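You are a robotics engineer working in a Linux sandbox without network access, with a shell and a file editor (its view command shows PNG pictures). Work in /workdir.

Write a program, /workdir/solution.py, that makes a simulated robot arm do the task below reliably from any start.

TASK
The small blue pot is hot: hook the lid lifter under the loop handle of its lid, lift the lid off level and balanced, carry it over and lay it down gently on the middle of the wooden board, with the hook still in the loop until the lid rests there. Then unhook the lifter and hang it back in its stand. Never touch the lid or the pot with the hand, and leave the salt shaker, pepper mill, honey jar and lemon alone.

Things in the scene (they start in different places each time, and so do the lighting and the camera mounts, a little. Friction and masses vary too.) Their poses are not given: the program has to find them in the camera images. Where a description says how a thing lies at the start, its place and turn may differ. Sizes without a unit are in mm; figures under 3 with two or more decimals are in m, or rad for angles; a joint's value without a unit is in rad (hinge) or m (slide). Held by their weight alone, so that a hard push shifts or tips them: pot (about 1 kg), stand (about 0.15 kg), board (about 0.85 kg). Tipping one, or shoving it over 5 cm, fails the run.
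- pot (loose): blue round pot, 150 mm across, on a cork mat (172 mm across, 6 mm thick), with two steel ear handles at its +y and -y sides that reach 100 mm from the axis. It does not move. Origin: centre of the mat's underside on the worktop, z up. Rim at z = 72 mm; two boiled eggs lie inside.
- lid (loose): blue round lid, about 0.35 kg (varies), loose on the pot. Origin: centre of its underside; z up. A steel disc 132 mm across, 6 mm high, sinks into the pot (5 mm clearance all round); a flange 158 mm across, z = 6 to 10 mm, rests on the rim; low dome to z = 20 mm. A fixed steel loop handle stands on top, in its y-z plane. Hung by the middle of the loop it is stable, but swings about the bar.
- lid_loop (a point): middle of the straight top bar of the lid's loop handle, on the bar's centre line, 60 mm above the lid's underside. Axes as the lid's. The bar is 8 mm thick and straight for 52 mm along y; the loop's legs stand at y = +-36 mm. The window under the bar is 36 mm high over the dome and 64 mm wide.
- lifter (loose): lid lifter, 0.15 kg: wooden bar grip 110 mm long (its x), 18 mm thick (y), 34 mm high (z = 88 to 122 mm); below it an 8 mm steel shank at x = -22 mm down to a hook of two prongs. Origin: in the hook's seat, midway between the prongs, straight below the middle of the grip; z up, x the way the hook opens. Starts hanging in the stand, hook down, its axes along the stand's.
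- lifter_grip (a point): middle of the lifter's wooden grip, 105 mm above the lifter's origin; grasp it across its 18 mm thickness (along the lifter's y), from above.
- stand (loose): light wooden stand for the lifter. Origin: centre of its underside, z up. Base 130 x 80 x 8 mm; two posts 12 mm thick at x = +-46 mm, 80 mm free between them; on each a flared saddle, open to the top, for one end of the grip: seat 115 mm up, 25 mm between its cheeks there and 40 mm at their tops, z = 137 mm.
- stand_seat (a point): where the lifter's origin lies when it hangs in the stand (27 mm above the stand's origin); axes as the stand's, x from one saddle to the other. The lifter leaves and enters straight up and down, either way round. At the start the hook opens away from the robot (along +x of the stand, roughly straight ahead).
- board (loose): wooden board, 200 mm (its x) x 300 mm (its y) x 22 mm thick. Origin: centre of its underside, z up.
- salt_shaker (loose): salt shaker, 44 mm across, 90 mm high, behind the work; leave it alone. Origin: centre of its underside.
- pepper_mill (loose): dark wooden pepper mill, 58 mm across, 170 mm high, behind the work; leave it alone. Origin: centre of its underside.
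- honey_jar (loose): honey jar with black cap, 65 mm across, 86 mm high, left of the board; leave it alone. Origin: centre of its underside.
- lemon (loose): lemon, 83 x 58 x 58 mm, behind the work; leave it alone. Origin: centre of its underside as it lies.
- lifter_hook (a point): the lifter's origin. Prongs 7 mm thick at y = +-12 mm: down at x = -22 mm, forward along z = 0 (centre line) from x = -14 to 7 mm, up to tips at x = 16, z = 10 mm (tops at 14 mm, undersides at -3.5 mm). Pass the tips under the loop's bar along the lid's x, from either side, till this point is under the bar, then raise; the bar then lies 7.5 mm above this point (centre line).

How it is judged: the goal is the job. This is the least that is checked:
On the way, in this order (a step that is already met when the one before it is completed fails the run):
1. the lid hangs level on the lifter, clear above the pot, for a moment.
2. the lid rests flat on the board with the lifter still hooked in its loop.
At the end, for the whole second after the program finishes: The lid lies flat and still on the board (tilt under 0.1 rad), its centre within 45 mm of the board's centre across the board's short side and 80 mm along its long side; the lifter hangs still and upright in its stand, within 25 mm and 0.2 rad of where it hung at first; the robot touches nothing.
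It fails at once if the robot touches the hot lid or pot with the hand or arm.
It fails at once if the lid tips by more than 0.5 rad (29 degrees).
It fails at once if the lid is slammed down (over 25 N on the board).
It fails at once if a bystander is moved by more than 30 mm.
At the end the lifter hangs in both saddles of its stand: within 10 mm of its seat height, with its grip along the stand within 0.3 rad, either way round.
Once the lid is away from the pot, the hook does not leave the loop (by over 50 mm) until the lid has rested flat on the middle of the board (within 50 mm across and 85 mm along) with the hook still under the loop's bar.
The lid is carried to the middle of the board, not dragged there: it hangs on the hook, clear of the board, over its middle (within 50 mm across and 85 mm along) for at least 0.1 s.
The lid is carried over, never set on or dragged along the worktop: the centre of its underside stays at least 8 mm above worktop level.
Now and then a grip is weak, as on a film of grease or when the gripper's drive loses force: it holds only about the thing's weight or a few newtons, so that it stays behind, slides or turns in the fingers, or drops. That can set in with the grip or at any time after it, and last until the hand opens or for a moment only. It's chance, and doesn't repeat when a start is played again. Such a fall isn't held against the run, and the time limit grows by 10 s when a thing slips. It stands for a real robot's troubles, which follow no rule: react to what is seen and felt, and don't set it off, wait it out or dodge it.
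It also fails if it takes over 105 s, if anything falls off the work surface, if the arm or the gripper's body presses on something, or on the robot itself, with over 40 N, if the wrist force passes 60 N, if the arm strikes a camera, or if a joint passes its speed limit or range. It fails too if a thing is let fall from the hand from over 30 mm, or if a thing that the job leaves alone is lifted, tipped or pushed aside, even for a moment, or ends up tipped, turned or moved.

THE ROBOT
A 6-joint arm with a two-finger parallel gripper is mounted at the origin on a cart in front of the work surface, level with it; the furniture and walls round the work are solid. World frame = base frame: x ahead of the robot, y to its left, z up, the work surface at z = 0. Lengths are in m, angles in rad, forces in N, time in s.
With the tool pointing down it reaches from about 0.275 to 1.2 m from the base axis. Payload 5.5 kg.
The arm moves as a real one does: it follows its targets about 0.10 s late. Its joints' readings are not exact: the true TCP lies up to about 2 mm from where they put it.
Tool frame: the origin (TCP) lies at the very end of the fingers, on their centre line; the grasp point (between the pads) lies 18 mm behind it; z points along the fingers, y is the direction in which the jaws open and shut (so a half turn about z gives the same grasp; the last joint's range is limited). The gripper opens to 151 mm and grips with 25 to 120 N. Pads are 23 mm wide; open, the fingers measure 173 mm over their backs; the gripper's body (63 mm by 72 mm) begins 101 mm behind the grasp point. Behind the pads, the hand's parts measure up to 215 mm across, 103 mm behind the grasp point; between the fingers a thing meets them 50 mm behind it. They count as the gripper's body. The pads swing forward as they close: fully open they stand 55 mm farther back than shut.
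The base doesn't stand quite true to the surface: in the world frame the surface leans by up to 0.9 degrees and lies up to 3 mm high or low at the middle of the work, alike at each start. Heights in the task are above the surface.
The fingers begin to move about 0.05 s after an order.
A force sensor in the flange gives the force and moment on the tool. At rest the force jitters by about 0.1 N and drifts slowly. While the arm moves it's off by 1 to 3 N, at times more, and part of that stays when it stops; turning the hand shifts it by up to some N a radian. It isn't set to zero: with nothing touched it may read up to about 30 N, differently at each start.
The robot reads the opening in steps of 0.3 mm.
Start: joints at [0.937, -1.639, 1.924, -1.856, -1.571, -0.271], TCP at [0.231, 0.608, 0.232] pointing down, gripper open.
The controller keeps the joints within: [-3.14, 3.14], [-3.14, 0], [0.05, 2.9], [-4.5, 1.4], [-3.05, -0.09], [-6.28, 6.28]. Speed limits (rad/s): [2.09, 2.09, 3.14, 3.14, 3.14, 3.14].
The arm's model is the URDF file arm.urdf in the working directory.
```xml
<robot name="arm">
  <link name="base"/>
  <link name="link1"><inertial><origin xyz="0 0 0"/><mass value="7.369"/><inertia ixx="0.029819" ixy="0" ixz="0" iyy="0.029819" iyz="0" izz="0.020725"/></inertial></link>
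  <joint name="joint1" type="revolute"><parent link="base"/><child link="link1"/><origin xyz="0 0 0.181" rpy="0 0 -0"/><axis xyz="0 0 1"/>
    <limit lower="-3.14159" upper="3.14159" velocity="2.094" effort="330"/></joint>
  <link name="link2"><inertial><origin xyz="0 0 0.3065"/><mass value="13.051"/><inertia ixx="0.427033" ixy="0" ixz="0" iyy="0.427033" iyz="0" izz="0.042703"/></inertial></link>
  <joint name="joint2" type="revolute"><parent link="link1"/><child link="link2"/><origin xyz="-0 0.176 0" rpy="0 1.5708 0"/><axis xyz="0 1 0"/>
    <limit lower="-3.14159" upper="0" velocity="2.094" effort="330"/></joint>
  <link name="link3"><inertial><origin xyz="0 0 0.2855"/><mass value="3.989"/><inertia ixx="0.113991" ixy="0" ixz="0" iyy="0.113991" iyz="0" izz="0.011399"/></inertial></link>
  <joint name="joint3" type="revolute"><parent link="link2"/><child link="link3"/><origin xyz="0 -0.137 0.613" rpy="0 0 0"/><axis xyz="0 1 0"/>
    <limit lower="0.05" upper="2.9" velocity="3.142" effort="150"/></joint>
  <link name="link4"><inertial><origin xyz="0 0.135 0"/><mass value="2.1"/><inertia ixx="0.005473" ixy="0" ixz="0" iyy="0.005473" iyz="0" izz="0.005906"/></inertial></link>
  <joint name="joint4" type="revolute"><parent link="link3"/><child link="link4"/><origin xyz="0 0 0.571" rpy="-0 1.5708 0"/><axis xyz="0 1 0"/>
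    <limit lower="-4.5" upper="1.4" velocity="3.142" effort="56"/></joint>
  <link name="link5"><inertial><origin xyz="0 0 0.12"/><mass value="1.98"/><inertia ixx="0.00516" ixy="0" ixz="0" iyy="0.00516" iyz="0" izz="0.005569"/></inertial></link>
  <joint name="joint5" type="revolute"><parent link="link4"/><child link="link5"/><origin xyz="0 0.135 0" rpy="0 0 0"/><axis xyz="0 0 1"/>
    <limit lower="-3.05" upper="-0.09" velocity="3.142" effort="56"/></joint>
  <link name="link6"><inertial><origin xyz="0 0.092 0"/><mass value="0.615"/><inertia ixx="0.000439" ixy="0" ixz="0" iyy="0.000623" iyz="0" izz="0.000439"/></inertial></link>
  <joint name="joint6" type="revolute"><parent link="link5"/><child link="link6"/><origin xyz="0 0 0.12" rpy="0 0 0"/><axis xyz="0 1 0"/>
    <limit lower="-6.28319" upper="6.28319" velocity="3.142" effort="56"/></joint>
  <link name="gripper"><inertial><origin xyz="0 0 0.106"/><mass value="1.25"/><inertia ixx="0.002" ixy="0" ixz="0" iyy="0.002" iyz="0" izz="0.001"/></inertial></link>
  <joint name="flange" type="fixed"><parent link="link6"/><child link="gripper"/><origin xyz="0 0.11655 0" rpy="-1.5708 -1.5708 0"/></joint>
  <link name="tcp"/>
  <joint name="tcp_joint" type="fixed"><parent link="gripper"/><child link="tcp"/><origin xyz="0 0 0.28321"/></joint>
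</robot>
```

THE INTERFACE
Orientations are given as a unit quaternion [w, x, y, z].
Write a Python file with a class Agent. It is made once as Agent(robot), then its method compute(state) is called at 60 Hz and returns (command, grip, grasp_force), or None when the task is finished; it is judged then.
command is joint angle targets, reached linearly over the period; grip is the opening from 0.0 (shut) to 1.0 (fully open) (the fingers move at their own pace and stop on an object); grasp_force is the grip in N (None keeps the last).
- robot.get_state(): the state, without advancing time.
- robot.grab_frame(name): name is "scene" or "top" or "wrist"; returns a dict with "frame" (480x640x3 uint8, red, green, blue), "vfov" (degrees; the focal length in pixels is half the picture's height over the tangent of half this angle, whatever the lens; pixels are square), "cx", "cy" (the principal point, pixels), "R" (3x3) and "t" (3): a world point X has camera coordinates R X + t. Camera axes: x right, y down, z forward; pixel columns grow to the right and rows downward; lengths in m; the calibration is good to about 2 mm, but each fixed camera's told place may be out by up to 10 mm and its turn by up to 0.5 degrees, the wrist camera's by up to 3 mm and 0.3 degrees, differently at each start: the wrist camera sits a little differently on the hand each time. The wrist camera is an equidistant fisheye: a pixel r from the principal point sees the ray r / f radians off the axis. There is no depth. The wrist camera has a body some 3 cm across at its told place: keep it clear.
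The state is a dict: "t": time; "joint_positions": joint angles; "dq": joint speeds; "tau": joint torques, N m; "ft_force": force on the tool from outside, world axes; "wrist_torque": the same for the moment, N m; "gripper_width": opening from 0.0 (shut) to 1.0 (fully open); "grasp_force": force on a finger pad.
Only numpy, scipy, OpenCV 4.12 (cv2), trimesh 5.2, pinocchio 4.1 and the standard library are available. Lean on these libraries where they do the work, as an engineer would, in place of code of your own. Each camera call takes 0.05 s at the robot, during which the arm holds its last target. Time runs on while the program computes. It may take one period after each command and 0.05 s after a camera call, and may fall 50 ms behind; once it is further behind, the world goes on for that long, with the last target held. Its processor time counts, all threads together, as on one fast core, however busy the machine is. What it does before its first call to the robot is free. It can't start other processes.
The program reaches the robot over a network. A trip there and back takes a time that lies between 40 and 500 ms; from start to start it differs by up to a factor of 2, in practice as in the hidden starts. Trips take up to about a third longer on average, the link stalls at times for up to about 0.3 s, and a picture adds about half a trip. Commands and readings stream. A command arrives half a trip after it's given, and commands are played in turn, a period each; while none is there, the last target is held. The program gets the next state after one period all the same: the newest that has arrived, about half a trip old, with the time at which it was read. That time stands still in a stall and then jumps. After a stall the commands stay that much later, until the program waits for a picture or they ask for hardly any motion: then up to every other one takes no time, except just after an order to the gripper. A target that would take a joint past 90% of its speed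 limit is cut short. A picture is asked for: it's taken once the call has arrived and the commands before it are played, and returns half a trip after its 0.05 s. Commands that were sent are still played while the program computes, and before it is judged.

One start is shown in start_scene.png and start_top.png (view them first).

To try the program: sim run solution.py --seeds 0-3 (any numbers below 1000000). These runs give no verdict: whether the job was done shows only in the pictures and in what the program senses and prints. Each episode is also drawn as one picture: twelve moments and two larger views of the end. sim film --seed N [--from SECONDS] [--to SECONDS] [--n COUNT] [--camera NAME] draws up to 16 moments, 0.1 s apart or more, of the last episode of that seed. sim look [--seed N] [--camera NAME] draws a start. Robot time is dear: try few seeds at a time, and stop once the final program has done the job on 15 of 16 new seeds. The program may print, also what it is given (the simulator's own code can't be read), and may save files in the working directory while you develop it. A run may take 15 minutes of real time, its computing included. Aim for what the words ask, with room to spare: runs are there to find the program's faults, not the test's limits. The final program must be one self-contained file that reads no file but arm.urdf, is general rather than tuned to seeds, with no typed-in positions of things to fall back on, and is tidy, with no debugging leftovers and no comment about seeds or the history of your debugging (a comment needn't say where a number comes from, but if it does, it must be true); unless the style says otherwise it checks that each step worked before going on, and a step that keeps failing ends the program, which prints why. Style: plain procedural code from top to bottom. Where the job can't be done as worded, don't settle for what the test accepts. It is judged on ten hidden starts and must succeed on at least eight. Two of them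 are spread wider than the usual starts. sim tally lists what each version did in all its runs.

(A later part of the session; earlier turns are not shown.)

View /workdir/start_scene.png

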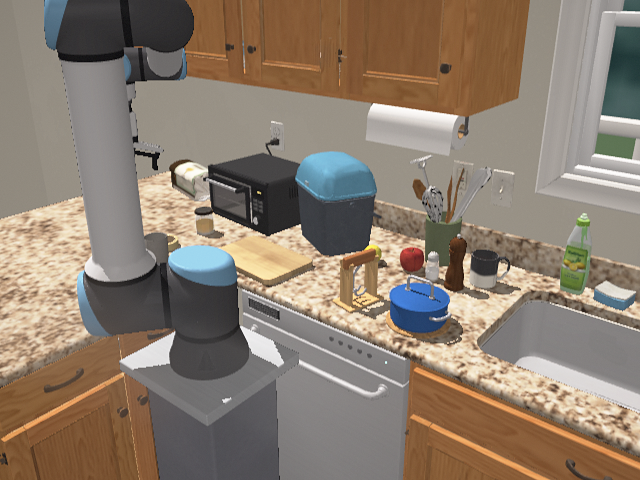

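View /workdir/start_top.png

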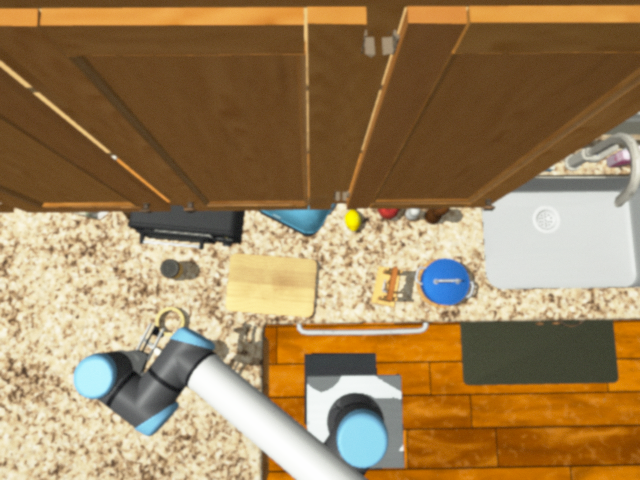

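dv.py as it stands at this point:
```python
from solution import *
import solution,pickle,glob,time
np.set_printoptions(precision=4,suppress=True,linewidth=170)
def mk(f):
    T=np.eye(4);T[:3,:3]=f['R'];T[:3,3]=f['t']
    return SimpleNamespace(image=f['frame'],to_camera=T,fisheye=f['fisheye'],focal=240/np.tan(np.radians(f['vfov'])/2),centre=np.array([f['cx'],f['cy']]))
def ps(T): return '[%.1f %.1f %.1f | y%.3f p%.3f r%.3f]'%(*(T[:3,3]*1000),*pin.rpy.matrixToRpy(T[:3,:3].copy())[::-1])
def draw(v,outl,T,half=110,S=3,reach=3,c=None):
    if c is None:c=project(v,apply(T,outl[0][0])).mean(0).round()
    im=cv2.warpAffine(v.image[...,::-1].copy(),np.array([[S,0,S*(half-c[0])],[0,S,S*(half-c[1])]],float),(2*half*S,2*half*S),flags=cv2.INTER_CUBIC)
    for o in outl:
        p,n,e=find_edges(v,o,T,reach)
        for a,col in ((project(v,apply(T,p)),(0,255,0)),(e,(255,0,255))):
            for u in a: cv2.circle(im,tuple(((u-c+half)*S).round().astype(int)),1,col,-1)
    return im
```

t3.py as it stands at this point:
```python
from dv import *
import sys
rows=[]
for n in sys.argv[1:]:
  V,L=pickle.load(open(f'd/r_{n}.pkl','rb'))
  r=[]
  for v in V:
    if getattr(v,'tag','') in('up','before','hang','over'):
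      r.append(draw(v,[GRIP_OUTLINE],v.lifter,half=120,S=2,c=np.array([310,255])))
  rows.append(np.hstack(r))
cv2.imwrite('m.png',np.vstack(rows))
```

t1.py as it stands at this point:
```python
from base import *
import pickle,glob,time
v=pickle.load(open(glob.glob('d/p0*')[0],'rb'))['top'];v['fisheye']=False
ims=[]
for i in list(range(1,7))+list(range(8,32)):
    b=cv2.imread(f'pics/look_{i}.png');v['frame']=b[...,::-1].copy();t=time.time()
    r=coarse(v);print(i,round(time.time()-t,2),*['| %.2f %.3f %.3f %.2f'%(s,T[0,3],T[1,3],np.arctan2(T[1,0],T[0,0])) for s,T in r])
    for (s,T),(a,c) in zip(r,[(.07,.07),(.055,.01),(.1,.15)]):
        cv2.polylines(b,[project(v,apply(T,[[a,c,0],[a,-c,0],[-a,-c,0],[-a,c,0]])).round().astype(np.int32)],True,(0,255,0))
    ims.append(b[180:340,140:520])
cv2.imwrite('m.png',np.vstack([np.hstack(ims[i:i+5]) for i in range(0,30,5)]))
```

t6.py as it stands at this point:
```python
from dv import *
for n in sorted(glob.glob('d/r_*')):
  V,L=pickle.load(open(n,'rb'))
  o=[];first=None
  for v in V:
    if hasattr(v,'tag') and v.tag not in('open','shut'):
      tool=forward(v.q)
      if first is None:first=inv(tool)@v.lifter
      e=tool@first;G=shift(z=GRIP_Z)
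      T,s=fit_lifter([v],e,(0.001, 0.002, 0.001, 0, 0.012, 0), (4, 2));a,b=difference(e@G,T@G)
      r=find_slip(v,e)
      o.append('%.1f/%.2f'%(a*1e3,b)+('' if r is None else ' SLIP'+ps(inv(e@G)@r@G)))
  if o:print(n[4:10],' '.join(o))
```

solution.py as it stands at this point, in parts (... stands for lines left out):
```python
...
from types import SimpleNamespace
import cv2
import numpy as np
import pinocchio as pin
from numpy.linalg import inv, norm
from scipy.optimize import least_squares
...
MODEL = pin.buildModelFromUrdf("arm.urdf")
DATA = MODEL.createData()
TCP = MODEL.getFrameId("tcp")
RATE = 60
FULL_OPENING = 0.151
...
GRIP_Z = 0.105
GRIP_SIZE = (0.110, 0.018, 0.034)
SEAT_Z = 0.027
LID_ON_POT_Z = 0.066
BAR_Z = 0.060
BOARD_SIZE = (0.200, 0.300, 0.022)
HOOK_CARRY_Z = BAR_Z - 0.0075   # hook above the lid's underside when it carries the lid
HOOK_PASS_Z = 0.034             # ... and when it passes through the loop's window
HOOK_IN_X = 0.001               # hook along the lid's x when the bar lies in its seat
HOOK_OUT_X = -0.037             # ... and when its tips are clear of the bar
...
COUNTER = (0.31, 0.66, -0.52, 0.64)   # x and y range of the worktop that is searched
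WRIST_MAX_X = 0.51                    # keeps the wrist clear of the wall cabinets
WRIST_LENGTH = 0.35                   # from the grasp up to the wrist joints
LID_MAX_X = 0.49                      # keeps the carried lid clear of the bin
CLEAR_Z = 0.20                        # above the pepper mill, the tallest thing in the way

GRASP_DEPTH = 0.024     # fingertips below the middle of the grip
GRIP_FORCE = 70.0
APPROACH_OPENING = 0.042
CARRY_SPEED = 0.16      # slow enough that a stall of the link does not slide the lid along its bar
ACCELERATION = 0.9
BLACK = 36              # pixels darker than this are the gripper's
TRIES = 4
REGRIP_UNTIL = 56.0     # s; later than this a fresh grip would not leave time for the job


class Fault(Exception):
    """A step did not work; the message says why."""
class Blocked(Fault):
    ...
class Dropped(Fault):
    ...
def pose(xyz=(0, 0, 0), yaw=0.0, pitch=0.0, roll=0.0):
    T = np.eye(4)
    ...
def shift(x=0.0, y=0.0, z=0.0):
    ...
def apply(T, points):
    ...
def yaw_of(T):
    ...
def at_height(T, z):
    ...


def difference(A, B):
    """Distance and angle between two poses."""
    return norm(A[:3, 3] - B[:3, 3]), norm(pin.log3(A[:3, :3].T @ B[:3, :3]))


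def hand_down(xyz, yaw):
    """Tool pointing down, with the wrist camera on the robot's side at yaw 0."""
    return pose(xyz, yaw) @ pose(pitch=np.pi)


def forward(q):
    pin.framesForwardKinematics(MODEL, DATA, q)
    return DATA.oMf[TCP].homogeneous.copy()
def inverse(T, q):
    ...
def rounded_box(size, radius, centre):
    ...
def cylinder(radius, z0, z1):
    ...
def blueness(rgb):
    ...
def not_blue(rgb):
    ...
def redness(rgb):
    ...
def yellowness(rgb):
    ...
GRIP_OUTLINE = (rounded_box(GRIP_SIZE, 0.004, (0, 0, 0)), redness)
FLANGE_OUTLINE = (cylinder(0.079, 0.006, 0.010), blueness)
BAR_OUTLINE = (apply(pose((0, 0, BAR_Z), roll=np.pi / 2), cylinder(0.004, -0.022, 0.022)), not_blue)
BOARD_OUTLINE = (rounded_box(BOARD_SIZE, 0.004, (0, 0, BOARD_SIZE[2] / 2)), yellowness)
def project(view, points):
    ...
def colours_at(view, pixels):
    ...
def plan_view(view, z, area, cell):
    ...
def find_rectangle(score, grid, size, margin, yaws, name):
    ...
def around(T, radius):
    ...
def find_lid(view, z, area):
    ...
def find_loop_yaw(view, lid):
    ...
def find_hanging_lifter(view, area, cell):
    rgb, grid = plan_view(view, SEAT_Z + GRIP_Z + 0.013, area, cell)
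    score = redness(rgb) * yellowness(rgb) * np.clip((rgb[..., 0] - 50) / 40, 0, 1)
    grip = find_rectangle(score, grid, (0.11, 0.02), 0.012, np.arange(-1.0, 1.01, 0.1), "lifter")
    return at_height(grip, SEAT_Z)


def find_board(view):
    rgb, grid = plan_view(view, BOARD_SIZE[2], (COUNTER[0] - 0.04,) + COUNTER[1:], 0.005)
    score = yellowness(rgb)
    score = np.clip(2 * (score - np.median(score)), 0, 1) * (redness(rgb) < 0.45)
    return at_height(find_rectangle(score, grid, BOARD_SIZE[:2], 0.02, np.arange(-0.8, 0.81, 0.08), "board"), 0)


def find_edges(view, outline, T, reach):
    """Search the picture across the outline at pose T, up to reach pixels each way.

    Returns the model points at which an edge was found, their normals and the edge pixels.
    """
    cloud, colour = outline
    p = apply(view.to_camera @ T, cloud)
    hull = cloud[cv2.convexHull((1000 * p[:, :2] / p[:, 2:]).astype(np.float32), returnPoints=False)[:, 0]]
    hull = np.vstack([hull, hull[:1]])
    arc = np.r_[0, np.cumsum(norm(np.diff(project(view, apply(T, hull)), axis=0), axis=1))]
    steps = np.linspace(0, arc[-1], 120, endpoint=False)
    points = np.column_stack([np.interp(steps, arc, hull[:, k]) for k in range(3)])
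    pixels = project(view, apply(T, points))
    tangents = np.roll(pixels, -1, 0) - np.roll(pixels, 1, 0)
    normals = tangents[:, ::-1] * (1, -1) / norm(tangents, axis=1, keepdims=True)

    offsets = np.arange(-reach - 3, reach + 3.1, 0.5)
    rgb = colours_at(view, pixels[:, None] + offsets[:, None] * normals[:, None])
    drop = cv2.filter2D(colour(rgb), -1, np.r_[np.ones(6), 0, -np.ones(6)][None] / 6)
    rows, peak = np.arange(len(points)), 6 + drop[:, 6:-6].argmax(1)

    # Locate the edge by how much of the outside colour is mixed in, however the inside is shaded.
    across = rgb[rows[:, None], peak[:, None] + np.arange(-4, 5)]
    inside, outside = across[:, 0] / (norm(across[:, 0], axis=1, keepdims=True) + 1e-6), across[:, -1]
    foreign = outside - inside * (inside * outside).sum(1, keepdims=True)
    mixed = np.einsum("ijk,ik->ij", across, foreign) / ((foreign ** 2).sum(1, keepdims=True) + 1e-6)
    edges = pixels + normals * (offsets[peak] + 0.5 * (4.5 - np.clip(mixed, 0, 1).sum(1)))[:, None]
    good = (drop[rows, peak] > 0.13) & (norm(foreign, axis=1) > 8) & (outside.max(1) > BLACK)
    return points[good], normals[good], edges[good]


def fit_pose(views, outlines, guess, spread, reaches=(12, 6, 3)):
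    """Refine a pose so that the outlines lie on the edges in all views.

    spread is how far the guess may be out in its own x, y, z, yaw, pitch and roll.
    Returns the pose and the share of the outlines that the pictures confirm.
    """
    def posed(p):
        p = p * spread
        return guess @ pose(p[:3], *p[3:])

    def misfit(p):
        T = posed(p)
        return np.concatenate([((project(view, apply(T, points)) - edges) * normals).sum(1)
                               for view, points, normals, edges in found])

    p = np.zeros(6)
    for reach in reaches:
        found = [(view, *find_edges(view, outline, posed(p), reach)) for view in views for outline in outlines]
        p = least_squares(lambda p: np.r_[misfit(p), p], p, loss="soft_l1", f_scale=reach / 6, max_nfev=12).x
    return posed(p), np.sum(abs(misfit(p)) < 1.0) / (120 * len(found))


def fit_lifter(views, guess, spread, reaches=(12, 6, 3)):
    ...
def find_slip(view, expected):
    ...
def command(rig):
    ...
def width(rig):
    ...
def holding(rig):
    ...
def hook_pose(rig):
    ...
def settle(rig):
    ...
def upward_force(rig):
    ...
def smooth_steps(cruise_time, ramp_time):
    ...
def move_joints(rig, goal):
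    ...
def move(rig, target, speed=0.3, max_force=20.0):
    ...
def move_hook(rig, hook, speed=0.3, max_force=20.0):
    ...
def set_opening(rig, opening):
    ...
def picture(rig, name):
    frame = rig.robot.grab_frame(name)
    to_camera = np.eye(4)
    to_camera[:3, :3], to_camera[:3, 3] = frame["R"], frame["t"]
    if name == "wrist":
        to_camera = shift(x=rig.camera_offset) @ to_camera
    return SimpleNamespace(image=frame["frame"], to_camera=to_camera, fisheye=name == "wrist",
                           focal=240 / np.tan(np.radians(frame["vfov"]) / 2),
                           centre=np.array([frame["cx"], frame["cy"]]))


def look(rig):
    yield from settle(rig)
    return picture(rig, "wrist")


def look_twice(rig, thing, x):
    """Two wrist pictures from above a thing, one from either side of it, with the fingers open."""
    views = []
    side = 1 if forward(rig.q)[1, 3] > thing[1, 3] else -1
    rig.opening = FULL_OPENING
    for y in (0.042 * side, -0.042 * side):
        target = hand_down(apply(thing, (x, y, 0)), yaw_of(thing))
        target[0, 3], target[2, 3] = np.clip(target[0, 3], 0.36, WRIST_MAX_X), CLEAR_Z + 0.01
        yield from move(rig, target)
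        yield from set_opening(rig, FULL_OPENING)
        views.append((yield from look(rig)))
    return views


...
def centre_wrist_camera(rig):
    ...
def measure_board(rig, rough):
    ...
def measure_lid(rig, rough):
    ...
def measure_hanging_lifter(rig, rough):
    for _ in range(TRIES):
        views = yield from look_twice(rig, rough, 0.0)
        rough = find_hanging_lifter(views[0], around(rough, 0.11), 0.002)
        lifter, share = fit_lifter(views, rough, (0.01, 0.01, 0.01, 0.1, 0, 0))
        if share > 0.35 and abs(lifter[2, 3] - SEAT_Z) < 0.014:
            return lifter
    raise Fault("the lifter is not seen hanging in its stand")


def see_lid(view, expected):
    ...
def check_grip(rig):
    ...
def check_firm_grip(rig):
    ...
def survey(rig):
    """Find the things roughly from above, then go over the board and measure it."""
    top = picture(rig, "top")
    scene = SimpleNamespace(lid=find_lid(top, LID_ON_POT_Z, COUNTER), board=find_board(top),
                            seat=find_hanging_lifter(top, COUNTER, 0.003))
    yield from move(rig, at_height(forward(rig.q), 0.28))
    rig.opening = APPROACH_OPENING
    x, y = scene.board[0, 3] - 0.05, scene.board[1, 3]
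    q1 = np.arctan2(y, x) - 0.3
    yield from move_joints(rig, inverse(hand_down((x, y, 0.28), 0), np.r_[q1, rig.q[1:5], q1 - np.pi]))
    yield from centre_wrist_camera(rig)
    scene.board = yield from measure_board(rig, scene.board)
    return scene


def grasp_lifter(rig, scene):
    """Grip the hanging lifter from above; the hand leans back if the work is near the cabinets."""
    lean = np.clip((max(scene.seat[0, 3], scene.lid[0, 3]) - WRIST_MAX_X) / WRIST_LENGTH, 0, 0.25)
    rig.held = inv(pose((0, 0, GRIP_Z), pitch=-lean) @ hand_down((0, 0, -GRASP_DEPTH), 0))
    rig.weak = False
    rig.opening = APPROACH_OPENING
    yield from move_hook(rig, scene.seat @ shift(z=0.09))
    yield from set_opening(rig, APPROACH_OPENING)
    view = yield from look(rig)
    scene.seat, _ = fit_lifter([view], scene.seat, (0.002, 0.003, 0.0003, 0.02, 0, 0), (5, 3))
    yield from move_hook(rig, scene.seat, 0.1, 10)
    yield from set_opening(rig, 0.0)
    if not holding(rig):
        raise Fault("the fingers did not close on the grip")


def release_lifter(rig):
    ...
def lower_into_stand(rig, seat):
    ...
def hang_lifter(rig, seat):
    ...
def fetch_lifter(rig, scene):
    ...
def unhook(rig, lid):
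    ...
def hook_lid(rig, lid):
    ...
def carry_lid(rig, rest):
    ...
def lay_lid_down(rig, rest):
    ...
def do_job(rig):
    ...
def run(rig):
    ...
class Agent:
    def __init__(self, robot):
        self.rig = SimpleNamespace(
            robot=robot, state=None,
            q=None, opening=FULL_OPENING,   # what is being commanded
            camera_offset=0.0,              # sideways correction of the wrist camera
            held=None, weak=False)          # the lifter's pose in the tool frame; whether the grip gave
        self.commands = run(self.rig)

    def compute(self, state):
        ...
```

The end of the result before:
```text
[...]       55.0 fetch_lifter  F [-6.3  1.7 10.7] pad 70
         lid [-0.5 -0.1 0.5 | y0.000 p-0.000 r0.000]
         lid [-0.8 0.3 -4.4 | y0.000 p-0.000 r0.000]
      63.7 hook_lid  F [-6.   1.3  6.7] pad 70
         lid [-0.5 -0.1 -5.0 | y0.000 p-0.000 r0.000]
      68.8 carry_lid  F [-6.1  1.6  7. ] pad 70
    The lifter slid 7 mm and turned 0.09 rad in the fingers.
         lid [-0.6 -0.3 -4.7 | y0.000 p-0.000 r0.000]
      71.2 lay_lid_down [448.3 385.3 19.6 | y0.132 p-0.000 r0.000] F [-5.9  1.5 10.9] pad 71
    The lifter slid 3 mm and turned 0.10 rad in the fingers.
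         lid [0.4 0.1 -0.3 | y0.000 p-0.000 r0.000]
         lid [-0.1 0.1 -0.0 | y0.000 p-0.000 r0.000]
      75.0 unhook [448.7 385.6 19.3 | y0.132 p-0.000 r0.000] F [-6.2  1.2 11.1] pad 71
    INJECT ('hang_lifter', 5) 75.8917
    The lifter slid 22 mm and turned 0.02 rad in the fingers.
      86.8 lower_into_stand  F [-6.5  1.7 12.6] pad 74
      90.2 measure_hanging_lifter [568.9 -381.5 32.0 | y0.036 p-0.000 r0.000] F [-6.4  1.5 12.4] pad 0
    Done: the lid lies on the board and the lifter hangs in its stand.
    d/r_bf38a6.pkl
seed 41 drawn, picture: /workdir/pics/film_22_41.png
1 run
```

```bash
cd /workdir; cat > t7.py <<'E'
from dv import *
import sys
V,L=pickle.load(open(f'd/r_{sys.argv[1]}.pkl','rb'))
H=[v for v in V if hasattr(v,'fit')];G=shift(z=GRIP_Z)
for i,v in enumerate(H): print(i,'%.1f'%v.t,ps(inv(v.lifter@G)@v.fit@G) if v.fit is not None else '')
I=eval(sys.argv[2])
cv2.imwrite('m.png',np.hstack([draw(v,[GRIP_OUTLINE],(v.fit if v.fit is not None else v.lifter)@G,half=120,S=4,c=np.array([310,260]))[:,320:640] for v in [H[i] for i in I]]))
E
python3 t7.py bf38a6 "[0,1,2,-6,-5,-4]"; sim film --seed 40 --from 33 --to 35.7 --n 12 --camera wrist
```

View /workdir/m.png

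```text
0 15.9 [4.5 0.2 -7.1 | y0.000 p-0.143 r0.000]
1 25.9 
2 27.7 
3 30.5 [0.4 0.1 -13.5 | y0.000 p-0.021 r0.000]
4 33.7 
5 36.0 
6 53.2 
7 55.0 
8 57.9 
9 59.7 
10 61.5 
11 63.7 
12 68.8 
13 71.2 [1.0 -0.0 -6.5 | y0.000 p0.088 r0.000]
14 73.5 [-0.7 -0.0 3.0 | y0.000 p-0.103 r0.000]
15 75.0 
16 80.0 [-0.3 0.2 -21.6 | y0.000 p0.016 r0.000]
17 82.2 
picture: /workdir/pics/part_0_40.png
```

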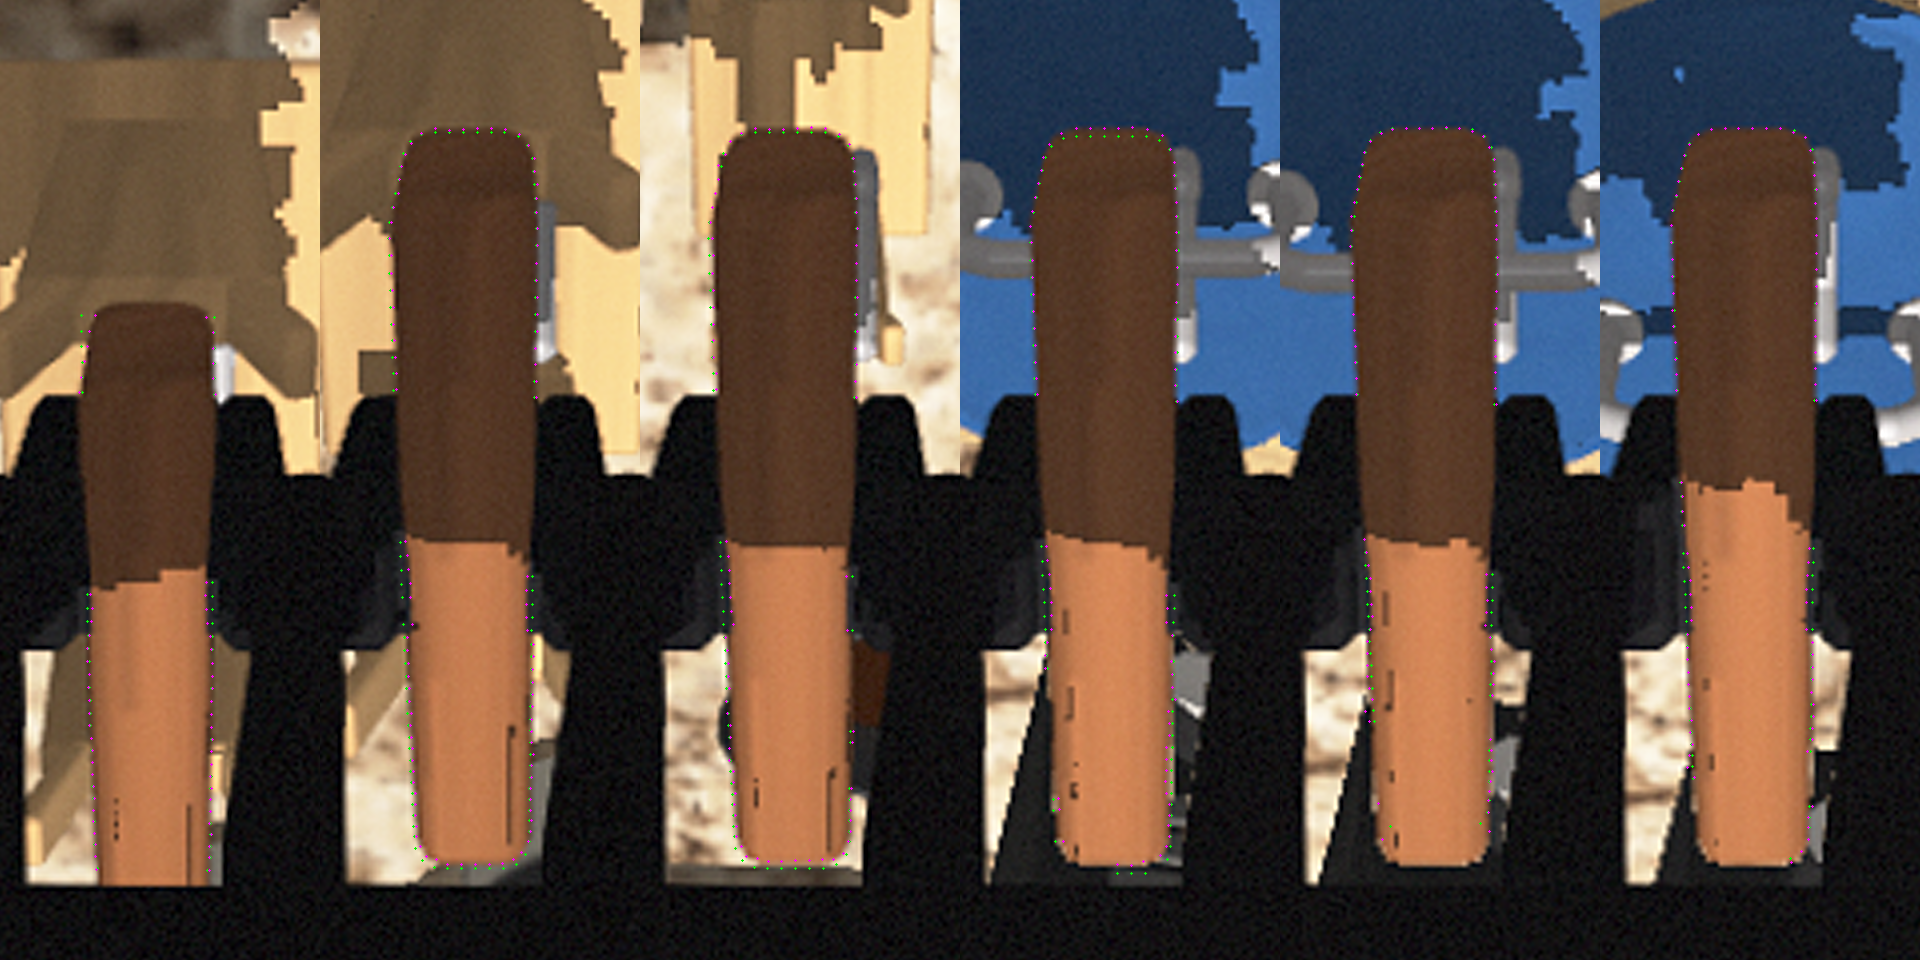

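```bash
cd /workdir; python3 -c "
from dv import *
V,L=pickle.load(open('d/r_bf38a6.pkl','rb'))
G=shift(z=GRIP_Z);r=find_hanging_lifter(V[0],COUNTER,.003);print(ps(r))
vs=V[5:7];r=find_hanging_lifter(vs[0],around(r,.11),.002);print(ps(r))
l,s=fit_lifter(vs,r,(.01,.01,.01,.1,0,0));print(ps(l),s)
cv2.imwrite('m.png',np.hstack([draw(v,[GRIP_OUTLINE],l@G,half=105) for v in V[5:8]]))"
```

View /workdir/m.png

View /workdir/pics/part_0_40.png

```text
[571.0 -376.0 27.0 | y0.000 p0.000 r0.000]
[563.0 -382.0 27.0 | y0.000 p0.000 r0.000]
[554.2 -382.5 32.5 | y0.030 p-0.000 r0.000] 0.6333333333333333
```

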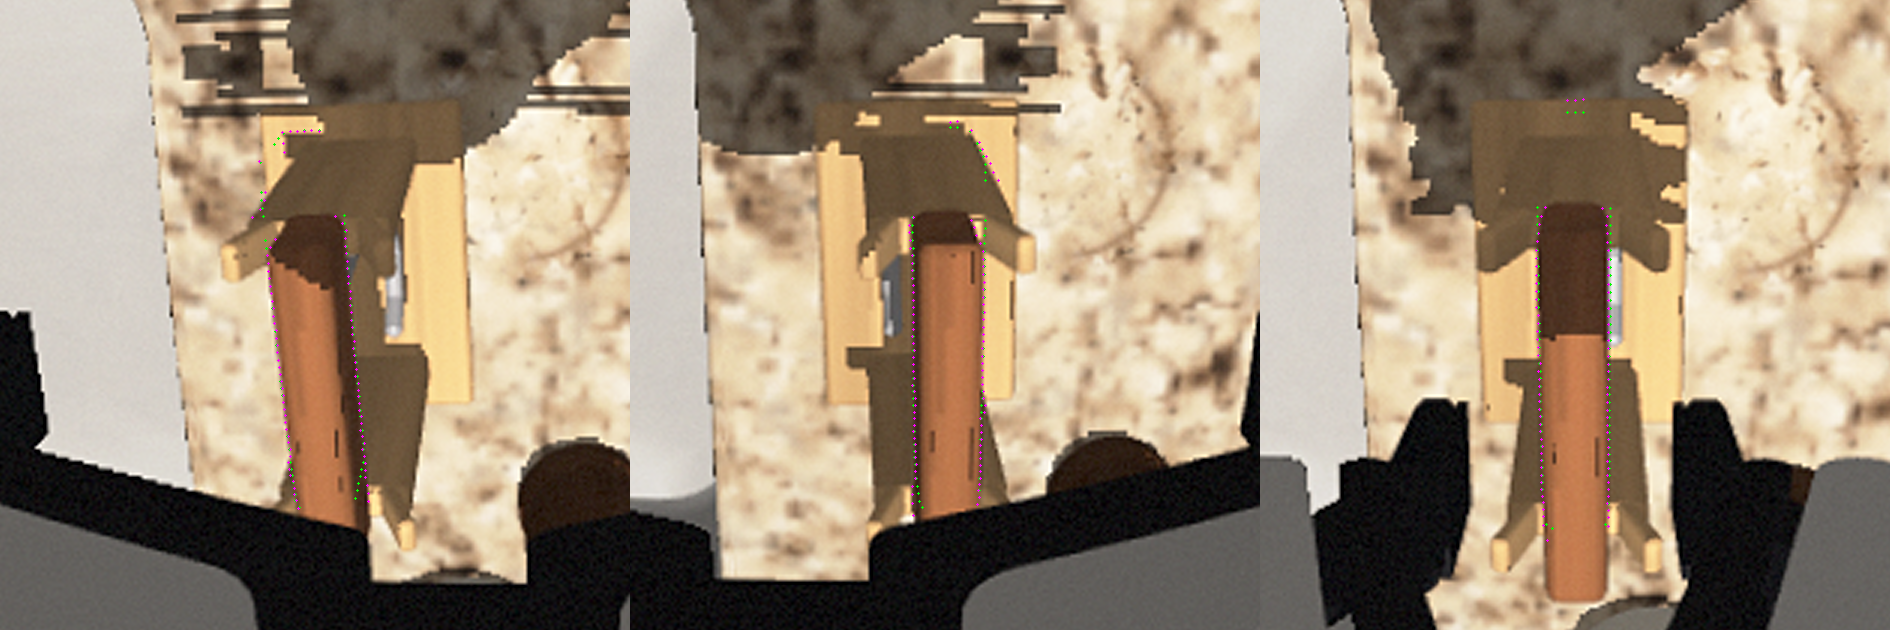

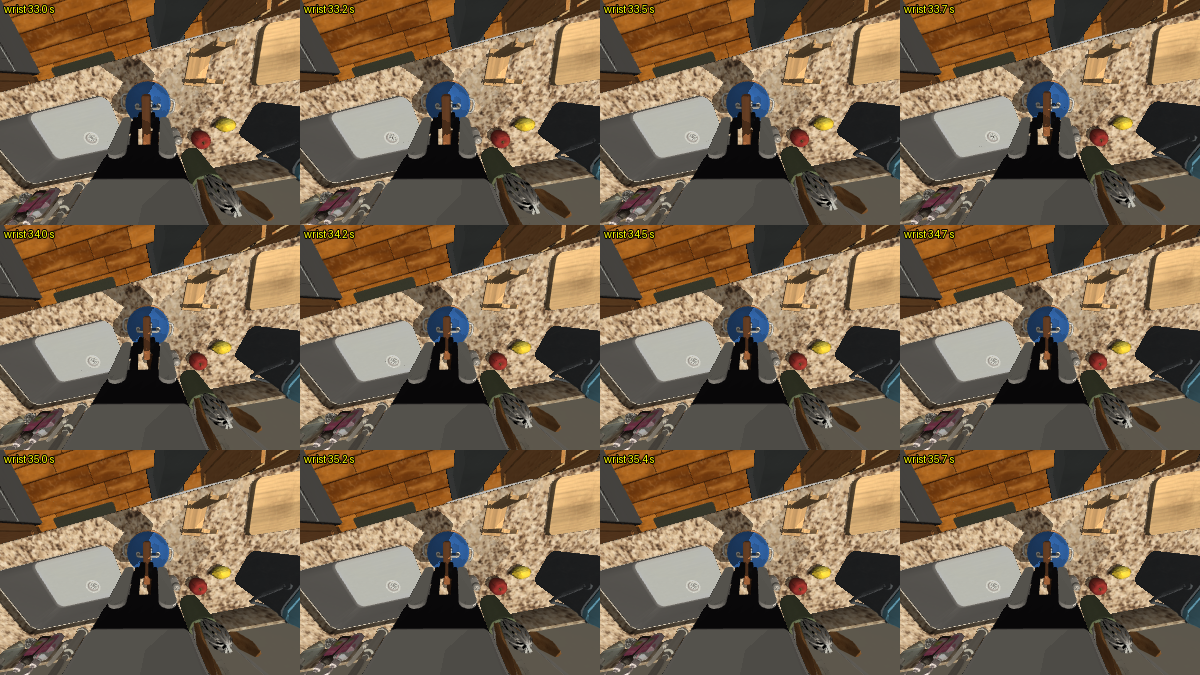

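```bash
cd /workdir; python3 - <<'E'
s=open('part1.py').read()
s=s.replace("np.clip((rgb[..., 0] - 50) / 40, 0, 1)","np.clip((rgb[..., 0] - 40) / 30, 0, 1)")
a=s.index('    # Locate the edge');b=s.index('def fit_pose')
s=s[:a]+'''    # Locate the edge by how much of the outside colour is mixed in, however the inside is shaded.
    # A constant fourth channel gives black a colour of its own.
    across = np.dstack([rgb[rows[:, None], peak[:, None] + np.arange(-4, 5)], np.full((len(rows), 9), 20)])
    inside, outside = across[:, 0] / norm(across[:, 0], axis=1, keepdims=True), across[:, -1]
    foreign = outside - inside * (inside * outside).sum(1, keepdims=True)
    mixed = np.einsum("ijk,ik->ij", across, foreign) / ((foreign ** 2).sum(1, keepdims=True) + 1e-6)
    edges = pixels + normals * (offsets[peak] + 0.5 * (4.5 - np.clip(mixed, 0, 1).sum(1)))[:, None]

    on_gripper = (edges[:, 1] > view.last_row) | ((outside.max(1) < BLACK) & (abs(normals[:, 0]) > 0.3))
    good = (drop[rows, peak] > 0.13) & (norm(foreign, axis=1) > 8) & ~on_gripper
    return points[good], normals[good], edges[good]


'''+s[b:]
s=s.replace("BLACK = 36              # pixels darker than this are the gripper's","BLACK = 45              # the fingers are darker than this in the pictures")
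s=s.replace('''def find_edges(view''','''def find_gripper_row(view):
    """The last row of the wrist picture that the gripper's body leaves free between the open fingers."""
    column = int(view.centre[0]) - 20
    brightness = np.minimum(np.median(view.image[340:395, column - 8:column + 8].max(-1), axis=1), 100)
    return 339 + (brightness[:-2] - brightness[2:]).argmax()


def find_edges(view''')
open('part1.py','w').write(s)
s=open('part2.py').read()
s=s.replace('''centre=np.array([frame["cx"], frame["cy"]]))''','''centre=np.array([frame["cx"], frame["cy"]]), last_row=rig.last_row)''')
s=s.replace('''            camera_offset=0.0,              # sideways correction of the wrist camera
''','''            camera_offset=0.0,              # sideways correction of the wrist camera
            last_row=None,                  # of the wrist picture, above the gripper's body
''')
s=s.replace('''    top = picture(rig, "top")
''','''    rig.last_row = find_gripper_row(picture(rig, "wrist"))
    top = picture(rig, "top")
''')
s=s.replace("def look_twice(rig, thing, x):","def look_twice(rig, thing, x, lean=0.0):").replace("target = hand_down(apply(thing, (x, y, 0)), yaw_of(thing))","target = hand_down(apply(thing, (x, y, 0)), yaw_of(thing), lean)")
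s=s.replace('''        views = yield from look_twice(rig, rough, 0.0)
        rough = find_hanging_lifter(views[0], around(rough, 0.11), 0.002)
        lifter, share = fit_lifter(views, rough, (0.01, 0.01, 0.01, 0.1, 0, 0))
        if share > 0.35 and''','''        views = yield from look_twice(rig, rough, 0.0, np.clip((rough[0, 3] - WRIST_MAX_X) / 0.25, 0, 0.3))
        rough = find_hanging_lifter(views[0], around(rough, 0.11), 0.002)
        lifter, share = max((fit_lifter(views, rough @ shift(x), (0.01, 0.01, 0.01, 0.1, 0, 0))
                             for x in (0.0, -0.012, 0.012)), key=lambda fit: fit[1])
        if share > 0.4 and''')
s=s.replace("inv(pose((0, 0, GRIP_Z), pitch=-lean) @ hand_down((0, 0, -GRASP_DEPTH), 0))","inv(hand_down((0, 0, GRIP_Z), 0, lean) @ shift(z=GRASP_DEPTH))")
open('part2.py','w').write(s)
s=open('part1.py').read()
s=s.replace('''def hand_down(xyz, yaw):
    """Tool pointing down, with the wrist camera on the robot's side at yaw 0."""
    return pose(xyz, yaw) @ pose(pitch=np.pi)''','''def hand_down(xyz, yaw, lean=0.0):
    """Tool pointing down; at yaw 0 the wrist camera is on the robot's side, and it leans that way."""
    return pose(xyz, yaw) @ pose(pitch=np.pi - lean)''')
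open('part1.py','w').write(s)
E
cat part1.py part2.py > solution.py
cat >> dv.py <<'E'
def load(n):
    V,L=pickle.load(open(n if '/' in n else f'd/r_{n}.pkl','rb'))
    r=int(np.median([find_gripper_row(v) for v in V if v.name=='wrist' and (hasattr(v,'tag') or 1)][3:]))
    for v in V:
        if getattr(v,'last_row',None) is None:v.last_row=r
    return V,L
E
sed -i "s/pickle.load(open(n,'rb'))/load(n)/; s/o=\[\];first=None/o=[V[0].last_row.__str__()];first=None/" t6.py; sed -i "s/V,L=pickle.load.*/V,L=load(sys.argv[1])/" t7.py; python3 t6.py
python3 - <<'E'
import sys;sys.path.insert(0,'/workdir')
from dv import *
G=shift(z=GRIP_Z)
for n in sorted(glob.glob('d/r_*')):
    V,L=load(n)
    if len(V)<9:continue
    k=5 if n[4:10] not in('20b327','2176ea','194697','0285aa') else 4
    vs=V[k:k+2];r=find_hanging_lifter(V[0],COUNTER,.003);r=find_hanging_lifter(vs[0],around(r,.11),.002)
    print(n[4:10],ps(r),*['%s %.2f'%(ps(l)[:22],s) for l,s in (fit_lifter(vs,r@shift(x),(.01,.01,.01,.1,0,0)) for x in (0,-.012,.012))])
p=pickle.load(open(glob.glob('d/p0*')[0],'rb'));p['top']['fisheye']=False;p['wrist']['fisheye']=True;v=mk(p['top']);print(find_gripper_row(mk(p['wrist'])))
for i in list(range(1,7))+list(range(8,32)):
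    v.image=cv2.imread(f'pics/look_{i}.png')[...,::-1].copy()
    print(i,ps(find_lid(v,.066,COUNTER))[:14],ps(find_hanging_lifter(v,COUNTER,.003))[:29],ps(find_board(v))[:27])
E
```

```text
0285aa 365
0896f9 362 0.6/0.00 0.2/0.00 0.5/0.00 1.1/0.00 1.2/0.00 0.5/0.00 0.4/0.00 0.4/0.00 0.5/0.00
0b88fe 352 1.2/0.00 0.7/0.00 1.8/0.00 1.6/0.00 1.6/0.00 1.5/0.00 0.6/0.00 0.7/0.00 0.7/0.00 0.7/0.00 1.7/0.00 1.5/0.00 1.6/0.00 1.8/0.00 1.1/0.00 0.9/0.00 1.1/0.00 0.7/0.00 0.8/0.00
11d78f 362 0.3/0.00 0.8/0.00 0.8/0.00 3.5/0.00 SLIP[-0.4 -0.1 -3.9 | y0.000 p-0.006 r0.000] 3.2/0.00 SLIP[-0.5 -0.3 -3.3 | y0.000 p-0.003 r0.000] 2.8/0.00 2.6/0.00 3.0/0.00 SLIP[-0.2 -0.1 -3.1 | y0.000 p0.001 r0.000]
194697 364
20b327 364 0.4/0.00 0.4/0.00 0.4/0.00 0.6/0.00 0.6/0.00 0.3/0.00 0.6/0.00 0.7/0.00 0.8/0.00
2176ea 365 0.5/0.00 0.4/0.00 0.5/0.00 0.6/0.00 0.7/0.00 0.5/0.00 0.5/0.00 0.6/0.00 1.0/0.00
2938b6 354 0.6/0.00 0.6/0.00 0.3/0.00 1.0/0.00 1.2/0.00 0.8/0.00 0.8/0.00 0.8/0.00 0.8/0.00
32f8f9 363 1.1/0.00 1.2/0.00 1.1/0.00 1.7/0.00 1.5/0.00 1.0/0.00 1.2/0.00 1.2/0.00 1.1/0.00
38df87 352 0.2/0.00 0.5/0.00 0.5/0.00 0.9/0.00 0.7/0.00 0.3/0.00 0.5/0.00 0.4/0.00 0.2/0.00
426da4 364 0.5/0.00 0.6/0.00 0.5/0.00 0.7/0.00 0.8/0.00 0.4/0.00 0.5/0.00 0.4/0.00 0.6/0.00
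984a9e 357 14.6/0.00 SLIP[0.3 -0.7 -14.4 | y0.000 p0.013 r-0.000] 0.7/0.01 0.9/0.00 1.3/0.00 0.9/0.00 1.0/0.00
bdf482 361 1.0/0.01 1.5/0.00 1.1/0.00 1.3/0.00 2.1/0.01 1.7/0.01 1.6/0.01 1.2/0.01 1.5/0.01
bf38a6 359 2.7/0.00 2.0/0.03 2.2/0.03 14.0/0.01 SLIP[-0.1 0.1 -14.0 | y0.000 p0.013 r0.000] 13.5/0.03 SLIP[-0.2 0.1 -13.2 | y0.000 p0.035 r0.000] 13.3/0.03 SLIP[-0.2 0.2 -13.3 | y0.000 p0.033 r0.000] 2.0/0.03 2.4/0.03 3.0/0.01 2.5/0.02 2.7/0.02 3.5/0.01 SLIP[-0.1 0.2 -3.4 | y0.000 p0.021 r0.000] 3.3/0.01 SLIP[0.4 -0.1 -8.6 | y0.000 p0.168 r0.000] 2.8/0.01 2.8/0.01 2.3/0.02 22.8/0.00 SLIP[-0.5 0.2 -24.3 | y0.000 p0.058 r0.000] 23.6/0.00 SLIP[-0.6 0.3 -24.9 | y0.000 p0.035 r0.000]
e799b5 361 0.5/0.00 1.0/0.00 0.9/0.00 1.5/0.00 0.9/0.00 0.7/0.00 0.8/0.00 0.7/0.00 0.6/0.00
eca79c 362 0.3/0.00 0.8/0.00 0.9/0.00 1.0/0.00 1.0/0.00 1.3/0.00 1.2/0.00 0.9/0.00 1.2/0.00 0.9/0.00 0.6/0.00
ef9bac 362 0.3/0.00 0.3/0.00 0.3/0.00 0.8/0.00 0.9/0.00 0.4/0.00 0.3/0.00 0.4/0.00 0.3/0.00
f9f483 364 0.5/0.00 0.6/0.00 0.5/0.00 0.9/0.00 0.9/0.00 0.5/0.00 0.6/0.00 0.6/0.00 0.5/0.00
0285aa [434.0 -380.0 27.0 | y-0.600 p0.000 r0.000] [433.8 -381.2 28.4 | y 0.99 [433.7 -381.2 28.4 | y 0.98 [433.7 -381.2 28.4 | y 0.99
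0896f9 [451.0 28.0 27.0 | y0.500 p-0.000 r0.000] [449.4 27.5 28.1 | y0. 0.62 [438.3 21.1 29.3 | y0. 0.51 [449.5 27.5 28.1 | y0. 0.62
0b88fe [505.0 -21.0 27.0 | y-0.400 p0.000 r0.000] [505.3 -20.6 26.7 | y- 0.97 [505.3 -20.6 26.7 | y- 0.98 [505.3 -20.6 26.7 | y- 0.97
11d78f [576.0 -321.0 27.0 | y0.300 p-0.000 r0.000] [574.4 -323.1 29.2 | y 0.63 [555.8 -329.7 28.6 | y 0.87 [574.9 -322.9 29.2 | y 0.64
194697 [424.0 -85.0 27.0 | y-0.200 p0.000 r0.000] [423.6 -86.1 28.1 | y- 0.96 [423.6 -86.1 28.1 | y- 0.96 [423.6 -86.1 28.1 | y- 0.96
20b327 [424.0 -85.0 27.0 | y-0.200 p0.000 r0.000] [423.6 -86.2 28.0 | y- 0.96 [423.6 -86.2 28.1 | y- 0.96 [423.6 -86.2 28.0 | y- 0.96
2176ea [434.0 -380.0 27.0 | y-0.600 p0.000 r0.000] [433.8 -381.2 28.3 | y 0.97 [433.8 -381.2 28.3 | y 0.98 [433.8 -381.2 28.3 | y 0.97
2938b6 [451.0 -359.0 27.0 | y-0.400 p0.000 r0.000] [451.1 -359.6 26.9 | y 0.76 [440.2 -355.1 27.8 | y 0.50 [451.1 -359.6 26.9 | y 0.76
32f8f9 [434.0 -250.0 27.0 | y-0.100 p0.000 r0.000] [432.9 -248.9 30.0 | y 0.88 [433.0 -248.9 29.9 | y 0.88 [432.9 -248.9 30.0 | y 0.89
38df87 [453.0 41.0 27.0 | y-0.400 p0.000 r0.000] [454.1 39.7 25.9 | y-0 0.99 [439.9 45.7 26.6 | y-0 0.72 [454.1 39.7 26.0 | y-0 0.99
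426da4 [486.0 -321.0 27.0 | y-0.200 p0.000 r0.000] [485.3 -321.1 31.1 | y 0.98 [485.3 -321.1 31.1 | y 0.98 [485.3 -321.1 31.1 | y 0.98
984a9e [428.0 -103.0 27.0 | y-0.300 p0.000 r0.000] [431.1 -102.3 25.8 | y 0.99 [431.0 -102.3 25.7 | y 0.96 [431.1 -102.3 25.8 | y 0.99
bdf482 [478.0 -9.0 27.0 | y0.100 p-0.000 r0.000] [477.6 -9.2 28.7 | y0. 0.98 [463.7 -11.2 29.4 | y0 0.75 [477.7 -9.2 28.6 | y0. 0.98
bf38a6 [563.0 -382.0 27.0 | y0.000 p0.000 r0.000] [555.3 -382.5 32.7 | y 0.68 [555.0 -382.5 32.7 | y 0.66 [579.5 -381.8 32.2 | y 0.79
e799b5 [466.0 90.0 27.0 | y-0.100 p0.000 r0.000] [466.5 88.4 28.6 | y-0 0.97 [466.5 88.4 28.7 | y-0 0.98 [466.5 88.4 28.7 | y-0 0.97
eca79c [576.0 -321.0 27.0 | y0.300 p-0.000 r0.000] [574.1 -323.5 29.2 | y 0.64 [556.0 -329.9 28.6 | y 0.88 [575.8 -322.9 29.2 | y 0.64
ef9bac [535.0 36.0 27.0 | y-0.200 p0.000 r0.000] [533.5 36.1 28.4 | y-0 0.99 [533.5 36.1 28.4 | y-0 0.99 [533.5 36.1 28.4 | y-0 0.99
f9f483 [567.0 -380.0 27.0 | y-0.500 p0.000 r0.000] [565.2 -379.1 28.5 | y 0.97 [565.2 -379.1 28.5 | y 0.97 [565.2 -379.1 28.5 | y 0.97
364
1 [470.0 -304.0  [412.0 -67.0 27.0 | y-0.200 p [415.0 340.0 0.0 | y0.080 p
2 [482.0 32.0 66 [421.0 -367.0 27.0 | y-0.600  [460.0 355.0 0.0 | y-0.000 
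3 [482.0 -244.0  [511.0 38.0 27.0 | y-0.200 p0 [435.0 315.0 0.0 | y-0.160 
4 [478.0 -36.0 6 [409.0 -343.0 27.0 | y-0.400  [415.0 380.0 0.0 | y0.080 p
5 [466.0 -268.0  [430.0 47.0 27.0 | y-0.400 p0 [425.0 380.0 0.0 | y-0.000 
6 [458.0 -132.0  [454.0 -298.0 27.0 | y-0.300  [440.0 375.0 0.0 | y-0.000 
8 [466.0 -176.0  [460.0 17.0 27.0 | y0.100 p-0 [430.0 290.0 0.0 | y-0.080 
9 [450.0 88.0 66 [409.0 -232.0 27.0 | y-0.100  [430.0 385.0 0.0 | y0.080 p
10 [502.0 -264.0  [424.0 23.0 27.0 | y0.500 p-0 [430.0 350.0 0.0 | y-0.080 
11 [482.0 -96.0 6 [535.0 -292.0 27.0 | y0.400 p [450.0 350.0 0.0 | y-0.080 
12 [406.0 80.0 66 [499.0 -370.0 27.0 | y-0.500  [385.0 395.0 0.0 | y0.080 p
13 [454.0 -216.0  [439.0 107.0 27.0 | y-0.100 p [460.0 395.0 0.0 | y-0.000 
14 [522.0 -36.0 6 [499.0 -346.0 27.0 | y0.100 p [455.0 275.0 0.0 | y-0.000 
15 [418.0 -272.0  [478.0 -7.0 27.0 | y0.400 p-0 [420.0 260.0 0.0 | y-0.000 
16 [450.0 -108.0  [556.0 -370.0 27.0 | y0.000 p [420.0 285.0 0.0 | y-0.080 
17 [446.0 -312.0  [508.0 -1.0 27.0 | y0.200 p-0 [420.0 275.0 0.0 | y0.080 p
18 [474.0 -16.0 6 [391.0 -397.0 27.0 | y-0.100  [440.0 335.0 0.0 | y-0.080 
19 [450.0 -204.0  [478.0 -25.0 27.0 | y0.100 p- [435.0 265.0 0.0 | y-0.080 
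20 [450.0 -268.0  [511.0 14.0 27.0 | y0.000 p0. [435.0 395.0 0.0 | y-0.080 
21 [414.0 -340.0  [442.0 -82.0 27.0 | y0.200 p- [445.0 290.0 0.0 | y-0.000 
22 [454.0 88.0 66 [466.0 -292.0 27.0 | y-0.300  [435.0 380.0 0.0 | y-0.080 
23 [466.0 -268.0  [370.0 -106.0 27.0 | y0.000 p [435.0 320.0 0.0 | y-0.080 
24 [470.0 136.0 6 [535.0 -334.0 27.0 | y-0.300  [470.0 405.0 0.0 | y-0.160 
25 [406.0 -244.0  [490.0 -25.0 27.0 | y-0.400 p [435.0 305.0 0.0 | y-0.000 
26 [462.0 -64.0 6 [409.0 -376.0 27.0 | y0.100 p [455.0 255.0 0.0 | y-0.080 
27 [410.0 40.0 66 [424.0 -238.0 27.0 | y-0.200  [460.0 345.0 0.0 | y-0.080 
28 [462.0 -192.0  [499.0 8.0 27.0 | y-0.200 p0. [430.0 290.0 0.0 | y-0.000 
29 [430.0 -48.0 6 [463.0 -214.0 27.0 | y0.500 p [435.0 415.0 0.0 | y-0.080 
30 [422.0 20.0 66 [412.0 -355.0 27.0 | y-0.200  [380.0 310.0 0.0 | y0.080 p
31 [486.0 20.0 66 [412.0 -169.0 27.0 | y-0.300  [450.0 315.0 0.0 | y-0.080
```

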